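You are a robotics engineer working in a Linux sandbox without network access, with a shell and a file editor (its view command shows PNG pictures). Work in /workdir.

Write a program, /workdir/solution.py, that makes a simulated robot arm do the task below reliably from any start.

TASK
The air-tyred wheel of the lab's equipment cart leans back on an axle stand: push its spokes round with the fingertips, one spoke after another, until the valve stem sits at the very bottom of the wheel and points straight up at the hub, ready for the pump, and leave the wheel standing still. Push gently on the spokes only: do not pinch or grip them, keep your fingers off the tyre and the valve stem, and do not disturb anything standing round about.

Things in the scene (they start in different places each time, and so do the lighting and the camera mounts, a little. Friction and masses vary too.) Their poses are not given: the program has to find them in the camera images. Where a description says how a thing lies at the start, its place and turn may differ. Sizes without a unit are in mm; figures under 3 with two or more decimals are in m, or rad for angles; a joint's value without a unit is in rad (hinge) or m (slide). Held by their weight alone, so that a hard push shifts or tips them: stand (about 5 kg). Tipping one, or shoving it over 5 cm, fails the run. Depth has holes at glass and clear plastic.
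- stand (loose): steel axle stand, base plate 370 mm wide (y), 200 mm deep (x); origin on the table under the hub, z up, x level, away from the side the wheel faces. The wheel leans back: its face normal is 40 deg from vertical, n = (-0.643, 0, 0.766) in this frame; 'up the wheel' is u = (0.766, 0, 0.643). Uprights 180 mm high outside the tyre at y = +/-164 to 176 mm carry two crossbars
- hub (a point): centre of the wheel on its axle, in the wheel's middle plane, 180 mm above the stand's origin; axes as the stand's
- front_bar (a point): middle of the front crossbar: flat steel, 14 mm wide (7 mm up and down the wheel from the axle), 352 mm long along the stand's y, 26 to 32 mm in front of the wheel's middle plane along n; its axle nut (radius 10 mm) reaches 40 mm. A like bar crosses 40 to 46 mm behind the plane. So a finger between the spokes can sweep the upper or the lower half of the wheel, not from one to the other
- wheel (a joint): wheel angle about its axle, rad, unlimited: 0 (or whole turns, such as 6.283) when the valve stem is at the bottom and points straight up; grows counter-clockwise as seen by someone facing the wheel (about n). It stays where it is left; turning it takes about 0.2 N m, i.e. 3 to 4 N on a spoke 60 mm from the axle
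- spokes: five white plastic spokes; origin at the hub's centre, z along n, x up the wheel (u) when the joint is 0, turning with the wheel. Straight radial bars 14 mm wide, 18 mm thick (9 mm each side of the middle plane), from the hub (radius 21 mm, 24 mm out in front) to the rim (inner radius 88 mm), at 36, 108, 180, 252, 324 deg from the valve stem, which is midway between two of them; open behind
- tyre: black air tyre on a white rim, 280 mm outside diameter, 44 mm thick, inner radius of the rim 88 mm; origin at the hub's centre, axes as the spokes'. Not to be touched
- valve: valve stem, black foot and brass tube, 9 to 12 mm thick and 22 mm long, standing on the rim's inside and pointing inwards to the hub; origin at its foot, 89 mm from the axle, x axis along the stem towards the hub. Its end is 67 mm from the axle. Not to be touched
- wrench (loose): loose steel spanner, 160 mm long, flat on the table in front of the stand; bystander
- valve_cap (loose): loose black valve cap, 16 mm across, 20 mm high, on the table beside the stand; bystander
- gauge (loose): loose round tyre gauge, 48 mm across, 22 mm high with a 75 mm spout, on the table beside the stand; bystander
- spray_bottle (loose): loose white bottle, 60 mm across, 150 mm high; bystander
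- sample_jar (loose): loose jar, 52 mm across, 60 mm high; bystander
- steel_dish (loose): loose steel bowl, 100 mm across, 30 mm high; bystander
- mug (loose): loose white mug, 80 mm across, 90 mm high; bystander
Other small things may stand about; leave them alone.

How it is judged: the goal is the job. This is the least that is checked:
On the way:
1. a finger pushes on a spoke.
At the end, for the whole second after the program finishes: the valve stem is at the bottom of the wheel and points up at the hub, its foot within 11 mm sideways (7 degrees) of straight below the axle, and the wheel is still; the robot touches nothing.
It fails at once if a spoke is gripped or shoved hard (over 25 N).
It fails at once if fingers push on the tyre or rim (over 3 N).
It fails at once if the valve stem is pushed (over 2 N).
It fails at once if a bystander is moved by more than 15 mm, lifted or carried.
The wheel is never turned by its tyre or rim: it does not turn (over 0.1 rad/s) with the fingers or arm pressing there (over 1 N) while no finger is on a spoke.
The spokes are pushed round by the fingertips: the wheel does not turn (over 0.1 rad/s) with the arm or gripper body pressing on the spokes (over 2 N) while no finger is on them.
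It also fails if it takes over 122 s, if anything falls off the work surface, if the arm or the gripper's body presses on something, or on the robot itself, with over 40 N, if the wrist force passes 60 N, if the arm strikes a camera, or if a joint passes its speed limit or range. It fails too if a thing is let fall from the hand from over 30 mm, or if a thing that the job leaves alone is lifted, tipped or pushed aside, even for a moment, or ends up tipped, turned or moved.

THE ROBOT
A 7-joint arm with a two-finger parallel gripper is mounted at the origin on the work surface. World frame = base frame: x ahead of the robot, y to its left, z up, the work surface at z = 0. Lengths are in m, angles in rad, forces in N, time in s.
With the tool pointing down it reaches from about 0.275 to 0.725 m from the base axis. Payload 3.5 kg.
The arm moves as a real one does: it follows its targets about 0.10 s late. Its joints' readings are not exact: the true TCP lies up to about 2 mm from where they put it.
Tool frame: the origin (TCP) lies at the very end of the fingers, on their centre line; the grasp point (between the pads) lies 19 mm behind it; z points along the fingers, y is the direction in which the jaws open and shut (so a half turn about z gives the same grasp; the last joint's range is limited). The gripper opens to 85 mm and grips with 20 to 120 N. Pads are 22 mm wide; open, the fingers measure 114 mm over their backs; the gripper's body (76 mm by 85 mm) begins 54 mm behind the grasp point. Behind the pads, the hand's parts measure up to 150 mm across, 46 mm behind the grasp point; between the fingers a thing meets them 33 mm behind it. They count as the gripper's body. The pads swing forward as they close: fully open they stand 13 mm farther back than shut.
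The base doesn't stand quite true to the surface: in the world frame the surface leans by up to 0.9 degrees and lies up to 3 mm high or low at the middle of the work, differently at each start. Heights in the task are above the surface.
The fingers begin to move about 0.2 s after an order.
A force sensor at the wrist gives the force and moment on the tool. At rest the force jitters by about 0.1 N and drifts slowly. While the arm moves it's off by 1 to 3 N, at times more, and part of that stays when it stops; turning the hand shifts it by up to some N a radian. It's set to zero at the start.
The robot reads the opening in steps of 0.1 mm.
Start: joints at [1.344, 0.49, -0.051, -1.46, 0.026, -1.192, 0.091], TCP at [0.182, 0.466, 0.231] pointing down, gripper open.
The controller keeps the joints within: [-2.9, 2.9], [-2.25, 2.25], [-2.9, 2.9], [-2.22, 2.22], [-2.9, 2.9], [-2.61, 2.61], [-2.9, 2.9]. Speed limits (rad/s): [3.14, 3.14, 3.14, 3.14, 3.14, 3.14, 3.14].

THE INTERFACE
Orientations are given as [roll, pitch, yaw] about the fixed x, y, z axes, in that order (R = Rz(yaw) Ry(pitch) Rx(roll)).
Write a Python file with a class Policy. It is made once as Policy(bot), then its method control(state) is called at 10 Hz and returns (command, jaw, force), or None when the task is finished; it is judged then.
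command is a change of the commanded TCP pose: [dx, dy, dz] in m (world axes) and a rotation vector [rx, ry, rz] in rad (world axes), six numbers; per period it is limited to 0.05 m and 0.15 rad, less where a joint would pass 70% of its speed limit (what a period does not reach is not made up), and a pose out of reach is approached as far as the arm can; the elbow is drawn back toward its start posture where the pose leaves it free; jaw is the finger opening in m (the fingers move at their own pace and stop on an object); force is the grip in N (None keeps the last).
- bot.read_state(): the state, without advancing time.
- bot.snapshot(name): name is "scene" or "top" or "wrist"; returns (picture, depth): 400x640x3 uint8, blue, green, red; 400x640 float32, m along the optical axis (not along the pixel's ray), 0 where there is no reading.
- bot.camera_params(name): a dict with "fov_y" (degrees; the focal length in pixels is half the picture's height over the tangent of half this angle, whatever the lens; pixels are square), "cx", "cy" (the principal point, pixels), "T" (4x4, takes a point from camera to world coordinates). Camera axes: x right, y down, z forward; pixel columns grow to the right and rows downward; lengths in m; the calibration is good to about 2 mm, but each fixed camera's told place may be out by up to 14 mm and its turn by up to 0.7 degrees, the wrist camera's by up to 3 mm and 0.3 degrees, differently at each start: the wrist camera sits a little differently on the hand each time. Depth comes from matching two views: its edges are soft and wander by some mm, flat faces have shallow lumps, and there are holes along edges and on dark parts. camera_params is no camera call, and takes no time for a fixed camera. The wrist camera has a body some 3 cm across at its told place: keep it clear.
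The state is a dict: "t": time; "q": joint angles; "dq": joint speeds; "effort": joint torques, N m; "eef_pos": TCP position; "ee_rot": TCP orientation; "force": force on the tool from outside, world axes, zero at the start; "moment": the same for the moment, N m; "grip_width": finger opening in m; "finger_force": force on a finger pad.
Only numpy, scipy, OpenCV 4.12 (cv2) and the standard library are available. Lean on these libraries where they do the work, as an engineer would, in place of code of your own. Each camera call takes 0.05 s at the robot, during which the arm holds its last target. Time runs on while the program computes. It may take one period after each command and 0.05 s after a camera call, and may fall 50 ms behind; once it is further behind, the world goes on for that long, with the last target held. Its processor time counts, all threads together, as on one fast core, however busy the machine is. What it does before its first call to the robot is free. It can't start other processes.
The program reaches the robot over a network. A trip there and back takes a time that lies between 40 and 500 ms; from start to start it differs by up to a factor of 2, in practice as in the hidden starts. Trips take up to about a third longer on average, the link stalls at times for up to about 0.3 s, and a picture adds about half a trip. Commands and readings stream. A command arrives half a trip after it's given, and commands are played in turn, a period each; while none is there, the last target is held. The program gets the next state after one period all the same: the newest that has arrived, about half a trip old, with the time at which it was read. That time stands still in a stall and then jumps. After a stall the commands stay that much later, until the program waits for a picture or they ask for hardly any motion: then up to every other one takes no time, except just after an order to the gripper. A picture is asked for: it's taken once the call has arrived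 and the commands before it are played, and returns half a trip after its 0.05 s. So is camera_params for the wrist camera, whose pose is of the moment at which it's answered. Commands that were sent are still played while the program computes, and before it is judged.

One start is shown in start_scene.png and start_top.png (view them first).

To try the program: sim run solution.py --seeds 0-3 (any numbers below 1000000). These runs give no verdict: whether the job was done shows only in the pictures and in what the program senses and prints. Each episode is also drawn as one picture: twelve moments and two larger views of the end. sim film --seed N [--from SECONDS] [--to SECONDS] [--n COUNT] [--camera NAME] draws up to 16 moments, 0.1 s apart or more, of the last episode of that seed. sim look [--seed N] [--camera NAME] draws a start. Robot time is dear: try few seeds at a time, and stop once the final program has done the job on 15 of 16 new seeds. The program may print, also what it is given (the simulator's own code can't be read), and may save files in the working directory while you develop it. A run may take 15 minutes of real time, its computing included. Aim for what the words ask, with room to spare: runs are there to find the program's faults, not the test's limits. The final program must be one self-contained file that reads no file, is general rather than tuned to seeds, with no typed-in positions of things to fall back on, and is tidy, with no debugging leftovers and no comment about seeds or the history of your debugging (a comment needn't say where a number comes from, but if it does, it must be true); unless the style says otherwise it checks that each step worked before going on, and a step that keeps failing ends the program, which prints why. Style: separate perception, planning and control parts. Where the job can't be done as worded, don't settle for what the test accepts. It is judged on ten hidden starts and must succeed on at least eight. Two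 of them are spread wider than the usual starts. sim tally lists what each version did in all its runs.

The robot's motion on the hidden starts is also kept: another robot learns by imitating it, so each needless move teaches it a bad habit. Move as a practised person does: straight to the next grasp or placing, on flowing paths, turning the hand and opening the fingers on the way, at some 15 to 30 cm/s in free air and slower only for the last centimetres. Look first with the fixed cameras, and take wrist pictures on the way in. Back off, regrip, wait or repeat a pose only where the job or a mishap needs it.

View /workdir/start_scene.png

View /workdir/start_top.png

```bash
cd /workdir; ls -la; sim --help; sim run --help; sim look --help; sim film --help; nproc; python3 -V; python3 -c "import matplotlib"
```

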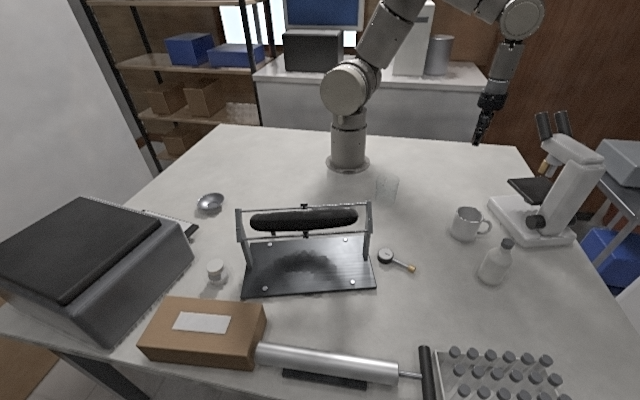

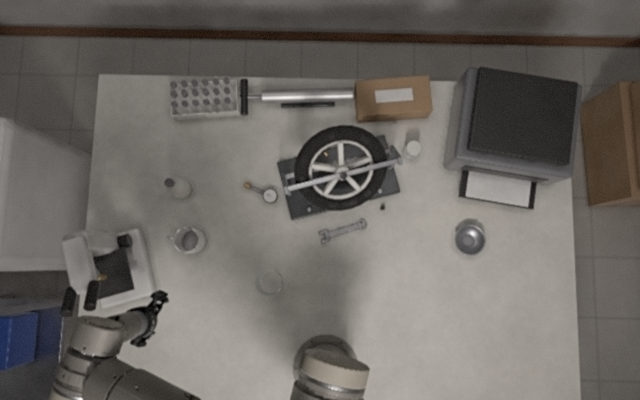

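```text
total 652
drwxr-xr-x  3 agent agent   4096 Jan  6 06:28 .
drwxr-xr-x 23 root  root    4096 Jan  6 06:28 ..
drwxr-xr-x  2 agent agent   4096 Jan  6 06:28 pics
-rw-r--r--  1 agent agent 344136 Jan  1  1970 start_scene.png
-rw-r--r--  1 agent agent 306675 Jan  1  1970 start_top.png
usage: sim [-h] {run,look,film,tally} ...

positional arguments:
  {run,look,film,tally}

options:
  -h, --help            show this help message and exit
usage: sim run [-h] [--seeds SEEDS] [--film] program

positional arguments:
  program

options:
  -h, --help     show this help message and exit
  --seeds SEEDS
  --film
usage: sim look [-h] [--seed SEED] [--camera CAMERA]

options:
  -h, --help       show this help message and exit
  --seed SEED
  --camera CAMERA
usage: sim film [-h] [--seed SEED] [--from START] [--to STOP] [--n N]
                [--camera CAMERA]

options:
  -h, --help       show this help message and exit
  --seed SEED
  --from START
  --to STOP
  --n N
  --camera CAMERA
4
Python 3.13.15
Traceback (most recent call last):
  File "<string>", line 1, in <module>
    import matplotlib
ModuleNotFoundError: No module named 'matplotlib'
```

```bash
cd /workdir; mkdir -p d; cat > grab.py <<'E'
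import numpy as np, pickle, time, os
class Policy:
    def __init__(s, bot):
        s.bot=bot
    def control(s, st):
        b=s.bot; D={'st':st}
        for n in ('top','scene','wrist'):
            D[n]=b.snapshot(n)+(b.camera_params(n),); print(n,b.read_state()['t'],D[n][2])
        print(st)
        k=len(os.listdir('/workdir/d'))
        pickle.dump(D,open(f'/workdir/d/g{k}.pkl','wb'))
        return None
E
sim run grab.py --seeds 0-0; ls d pics
```

```text
seed 0: ran (3.18 s)
  peaks (forces smoothed over 0.04 s; joint_speed as a share of its limit): {'wrist_N': 0.06, 'joint_speed': 0.0}
  printed:
    top 0.3333 {'fov_y': 45.01864174936015, 'cx': 319.5175166848967, 'cy': 201.7652218909206, 'T': array([[-0.01302221, -0.99217723,  0.12415625,  0.33037788],
           [-0.99988499,  0.01388635,  0.00609723,  0.00612117],
           [-0.00777361, -0.12406257, -0.99224395,  1.57494991],
           [ 0.        ,  0.        ,  0.        ,  1.        ]])}
    scene 0.9167 {'fov_y': 70.73177071507332, 'cx': 328.30200464792415, 'cy': 200.05837992091932, 'T': array([[-0.18407224,  0.6355541 , -0.74979224,  1.11390249],
           [ 0.98269441,  0.13507177, -0.12675691,  0.13463196],
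           [ 0.02071489, -0.76014907, -0.64941842,  0.69755729],
           [ 0.        ,  0.        ,  0.        ,  1.        ]])}
    wrist 1.7417 {'fov_y': 59.74664465697834, 'cx': 316.65314936395816, 'cy': 193.0562273953323, 'T': array([[ 9.32282300e-01, -3.45451607e-01, -1.07298181e-01,
             1.99402605e-01],
           [-3.61730536e-01, -8.91023636e-01, -2.74277051e-01,
             5.35257607e-01],
           [-8.55767266e-04,  2.94516668e-01, -9.55645959e-01,
             3.71105224e-01],
           [ 0.00000000e+00,  0.00000000e+00,  0.00000000e+00,
             1.00000000e+00]])}
    {'t': 0.0, 'q': array([ 1.3443987 ,  0.48993798, -0.04885316, -1.46657399,  0.02670895,
           -1.19230547,  0.09112987]), 'dq': array([-0.00037995, -0.00102202, -0.00057003,  0.00018033,  0.00130945,
            0.00325778,  0.00020807]), 'effort': array([-2.32626607e-02, -7.55880826e+01, -7.58917631e+00,  2.28324470e+01,
           -1.98295167e+00, -1.28933318e-01,  3.75166405e-02]), 'eef_pos': array([0.17967486, 0.46335543, 0.22905424]), 'ee_rot': array([-3.14043205,  0.00675647,  1.20013658]), 'force': array([0., 0., 0.]), 'moment': array([-0.00136607, -0.00088362, -0.00205479]), 'finger_force': 0.0, 'grip_width': 0.08542799999999999}
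1 run
d:
g0.pkl

pics:
```

```bash
cd /workdir; sim run grab.py --seeds 1-7 | grep -E "seed|top|scene |wrist 1"; ls d pics .; cat > v.py <<'E'
import pickle,cv2,numpy as np
ims=[];dz=[]
for k in range(8):
    D=pickle.load(open(f'd/g{k}.pkl','rb'))
    ims.append(D['top'][0])
    dz.append(D['scene'][0])
cv2.imwrite('a.png',np.vstack([np.hstack(ims[i:i+2]) for i in range(0,8,2)]))
cv2.imwrite('b.png',np.vstack([np.hstack(dz[i:i+2]) for i in range(0,8,2)]))
E
python3 v.py
```

View /workdir/a.png

View /workdir/b.png

```text
seed 1: ran (3.06 s)
    top 0.3167 {'fov_y': 45.01864174936015, 'cx': 319.5175166848967, 'cy': 201.7652218909206, 'T': array([[-0.01986324, -0.9925886 ,  0.11988876,  0.32230013],
    scene 0.8417 {'fov_y': 70.73177071507332, 'cx': 328.30200464792415, 'cy': 200.05837992091932, 'T': array([[-0.14028636,  0.61333763, -0.7772623 ,  1.12796078],
    wrist 1.625 {'fov_y': 59.74664465697834, 'cx': 316.65314936395816, 'cy': 193.0562273953323, 'T': array([[ 0.93241039, -0.3456276 , -0.10560507,  0.19982489],
seed 2: ran (2.79 s)
    top 0.3 {'fov_y': 45.01864174936015, 'cx': 319.5175166848967, 'cy': 201.7652218909206, 'T': array([[ 0.01319253, -0.99071166,  0.13533796,  0.31678653],
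    scene 0.7167 {'fov_y': 70.73177071507332, 'cx': 328.30200464792415, 'cy': 200.05837992091932, 'T': array([[-0.19595265,  0.63199093, -0.74979332,  1.12867903],
    wrist 1.3667 {'fov_y': 59.74664465697834, 'cx': 316.65314936395816, 'cy': 193.0562273953323, 'T': array([[ 9.32257937e-01, -3.44997330e-01, -1.08958626e-01,
seed 3: ran (3.57 s)
    top 0.425 {'fov_y': 45.01864174936015, 'cx': 319.5175166848967, 'cy': 201.7652218909206, 'T': array([[ 0.02365215, -0.9925966 ,  0.11913255,  0.30931338],
    scene 1.05 {'fov_y': 70.73177071507332, 'cx': 328.30200464792415, 'cy': 200.05837992091932, 'T': array([[-0.18109214,  0.64605829, -0.74149466,  1.12220245],
seed 4: ran (3.03 s)
    top 0.3667 {'fov_y': 45.01864174936015, 'cx': 319.5175166848967, 'cy': 201.7652218909206, 'T': array([[ 0.00656903, -0.99214606,  0.12491216,  0.31927047],
    scene 0.8 {'fov_y': 70.73177071507332, 'cx': 328.30200464792415, 'cy': 200.05837992091932, 'T': array([[-0.17035421,  0.60198635, -0.78012299,  1.13499271],
    wrist 1.5917 {'fov_y': 59.74664465697834, 'cx': 316.65314936395816, 'cy': 193.0562273953323, 'T': array([[ 9.32328729e-01, -3.44812463e-01, -1.08938082e-01,
seed 5: ran (3.16 s)
    top 0.4583 {'fov_y': 45.01864174936015, 'cx': 319.5175166848967, 'cy': 201.7652218909206, 'T': array([[-2.15136531e-02, -9.92253540e-01,  1.22352261e-01,
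    scene 0.9417 {'fov_y': 70.73177071507332, 'cx': 328.30200464792415, 'cy': 200.05837992091932, 'T': array([[-0.19567578,  0.62355917, -0.75689164,  1.12405084],
    wrist 1.7083 {'fov_y': 59.74664465697834, 'cx': 316.65314936395816, 'cy': 193.0562273953323, 'T': array([[ 9.32280488e-01, -3.44935515e-01, -1.08961377e-01,
seed 6: ran (3.26 s)
    top 0.375 {'fov_y': 45.01864174936015, 'cx': 319.5175166848967, 'cy': 201.7652218909206, 'T': array([[ 0.01587588, -0.99439111,  0.10456709,  0.35726974],
    scene 0.8667 {'fov_y': 70.73177071507332, 'cx': 328.30200464792415, 'cy': 200.05837992091932, 'T': array([[-0.16474437,  0.63122127, -0.75790435,  1.12457633],
    wrist 1.8083 {'fov_y': 59.74664465697834, 'cx': 316.65314936395816, 'cy': 193.0562273953323, 'T': array([[ 9.32398736e-01, -3.45135750e-01, -1.07302894e-01,
seed 7: ran (3.97 s)
    top 0.525 {'fov_y': 45.01864174936015, 'cx': 319.5175166848967, 'cy': 201.7652218909206, 'T': array([[ 3.34385368e-02, -9.88196170e-01,  1.49499813e-01,
    scene 1.275 {'fov_y': 70.73177071507332, 'cx': 328.30200464792415, 'cy': 200.05837992091932, 'T': array([[-0.16080442,  0.62943938, -0.76022891,  1.10122068],
.:
d
grab.py
pics
start_scene.png
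start_top.png

d:
g0.pkl
g1.pkl
g2.pkl
g3.pkl
g4.pkl
g5.pkl
g6.pkl
g7.pkl

pics:
```

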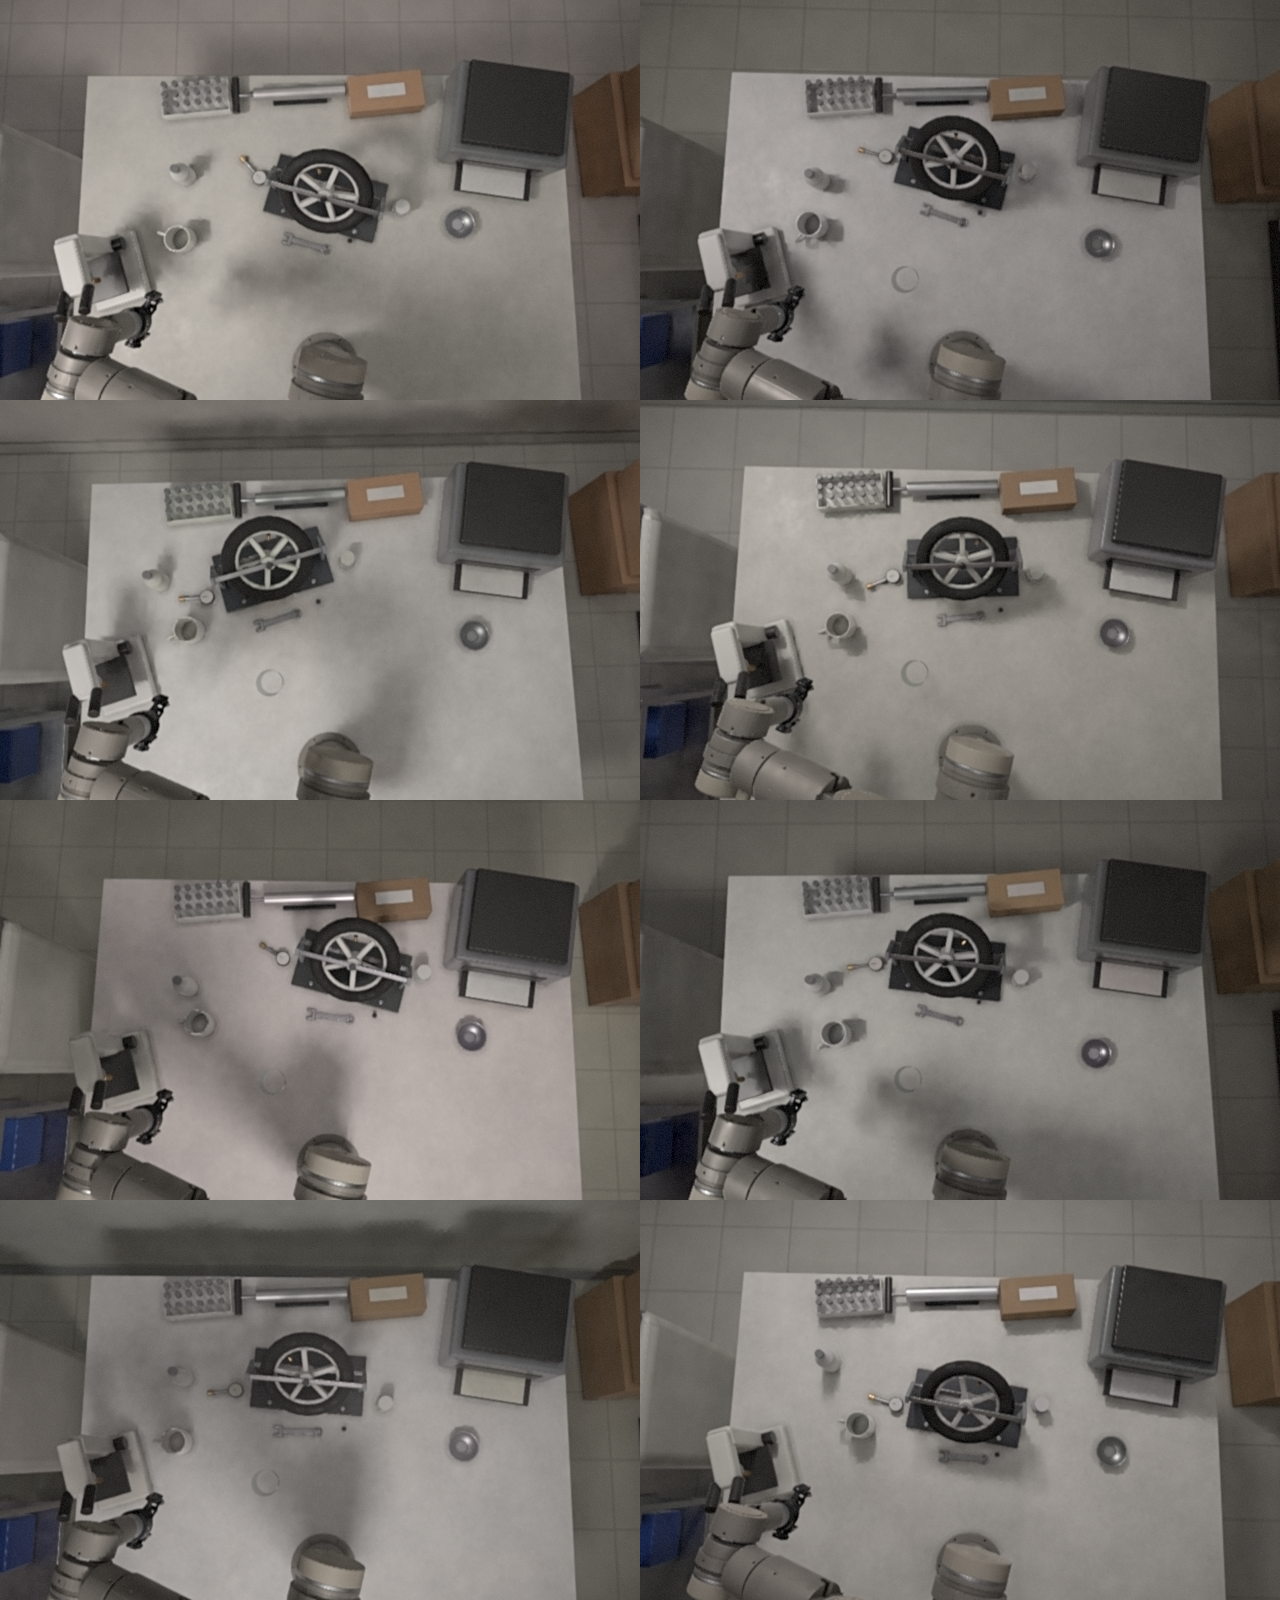

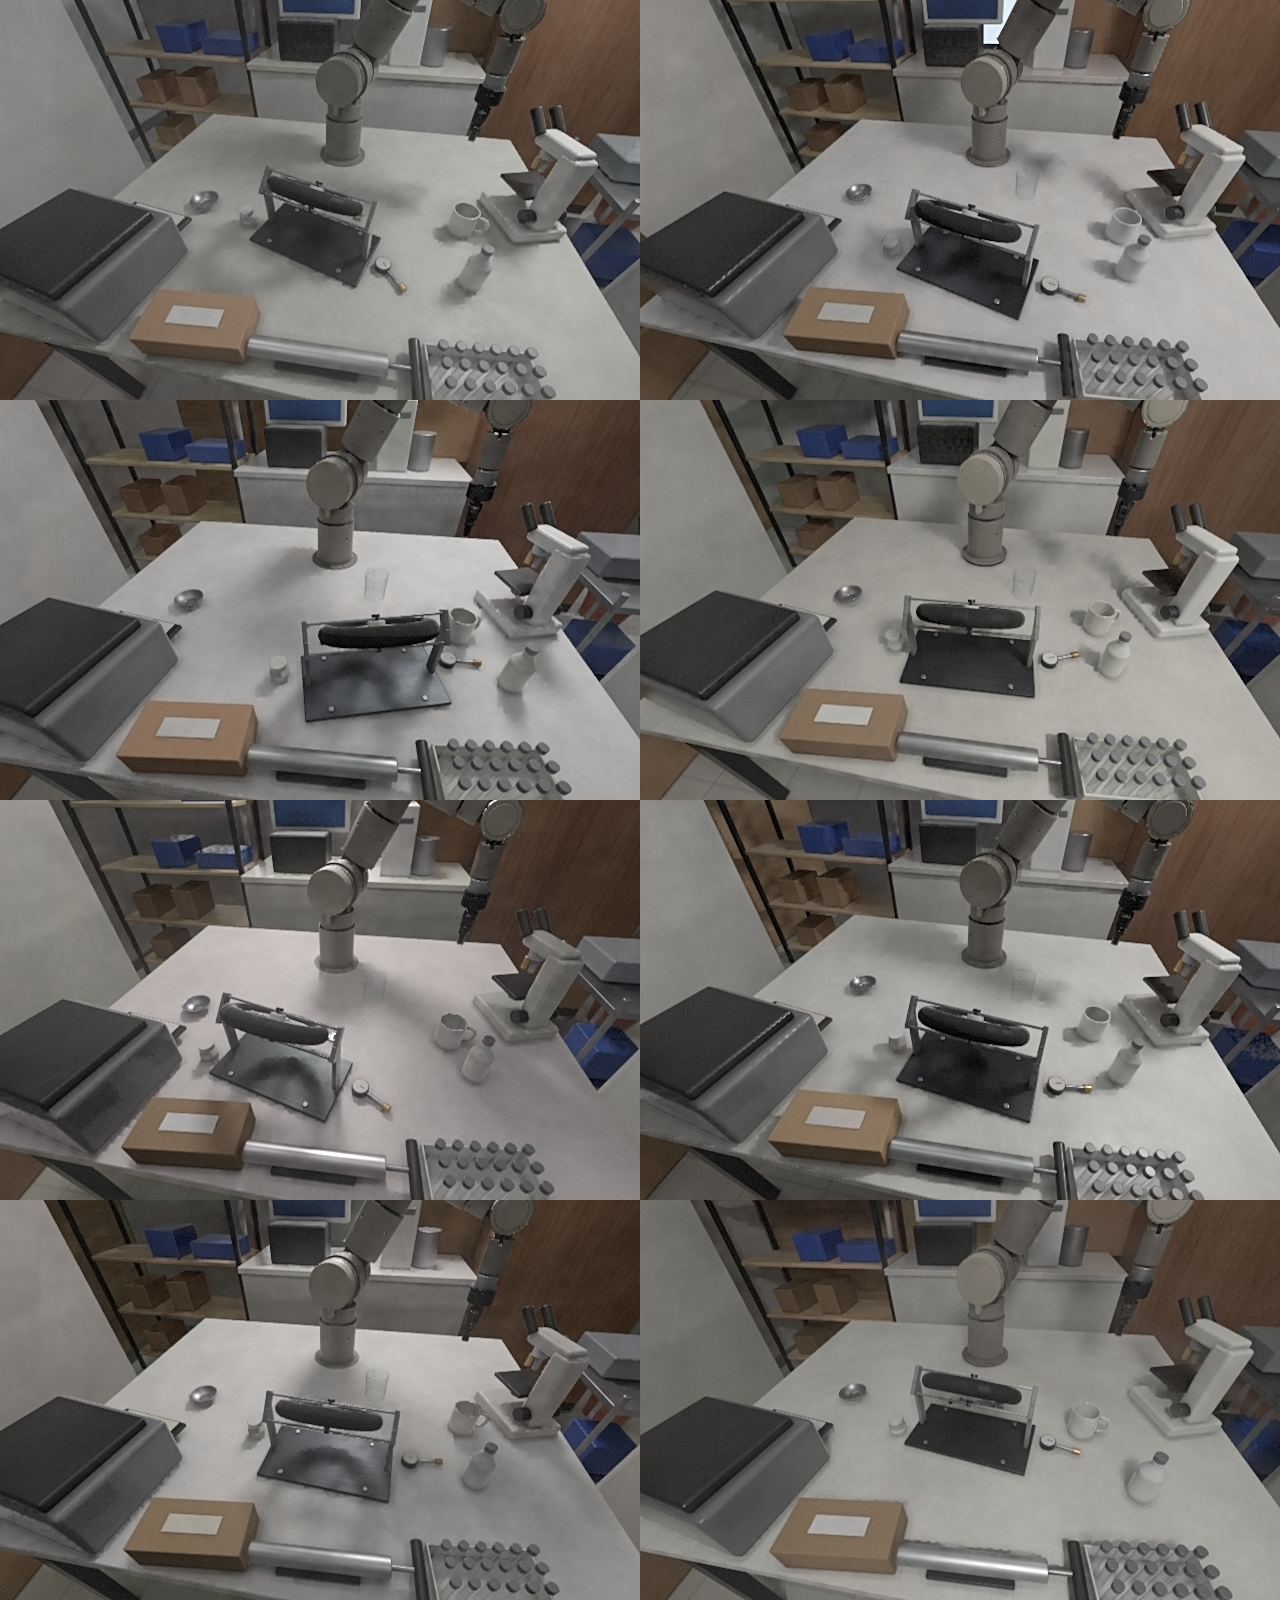

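```bash
cd /workdir; cat > v.py <<'E'
import pickle,cv2,numpy as np
from scipy.spatial.transform import Rotation as R
def cloud(d,p):
    f=200/np.tan(np.radians(p['fov_y'])/2)
    v,u=np.mgrid[:400,:640]
    P=np.stack([(u-p['cx'])/f*d,(v-p['cy'])/f*d,d],-1)
    return P@p['T'][:3,:3].T+p['T'][:3,3]
rows=[]
for k in (0,2,5,7):
    D=pickle.load(open(f'd/g{k}.pkl','rb'))
    im,d,p=D['top'];z=cloud(d,p)[...,2]
    c=cv2.applyColorMap(np.clip(z/0.3*255,0,255).astype('u1'),cv2.COLORMAP_JET);c[d==0]=0
    rows.append(np.hstack([cv2.resize(a[100:250,200:410],None,fx=3,fy=3,interpolation=cv2.INTER_CUBIC) for a in (im,c)]))
    Rt=R.from_euler('xyz',D['st']['ee_rot']).as_matrix();T=D['wrist'][2]['T']
    print(Rt.T@(T[:3,3]-D['st']['eef_pos']));print(np.round(Rt.T@T[:3,:3],3))
cv2.imwrite('a.png',np.vstack(rows))
im,d,p=D['wrist'];c=cv2.applyColorMap(np.clip(d/0.5*255,0,255).astype('u1'),cv2.COLORMAP_JET);c[d==0]=0
cv2.imwrite('b.png',np.hstack([im,c]))
E
python3 v.py
```

View /workdir/a.png

View /workdir/b.png

```text
[ 0.07320374 -0.00782259 -0.14253985]
[[ 0.001 -0.958 -0.288]
 [ 1.     0.     0.   ]
 [-0.    -0.288  0.958]]
[ 0.07323455 -0.00783594 -0.14258777]
[[ 0.001 -0.958 -0.288]
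 [ 1.     0.     0.   ]
 [-0.    -0.288  0.958]]
[ 0.07322514 -0.00777445 -0.14258575]
[[ 0.    -0.958 -0.288]
 [ 1.     0.     0.   ]
 [-0.    -0.288  0.958]]
[ 0.07322857 -0.00779293 -0.14259767]
[[ 0.    -0.958 -0.288]
 [ 1.     0.     0.   ]
 [-0.    -0.288  0.958]]
```

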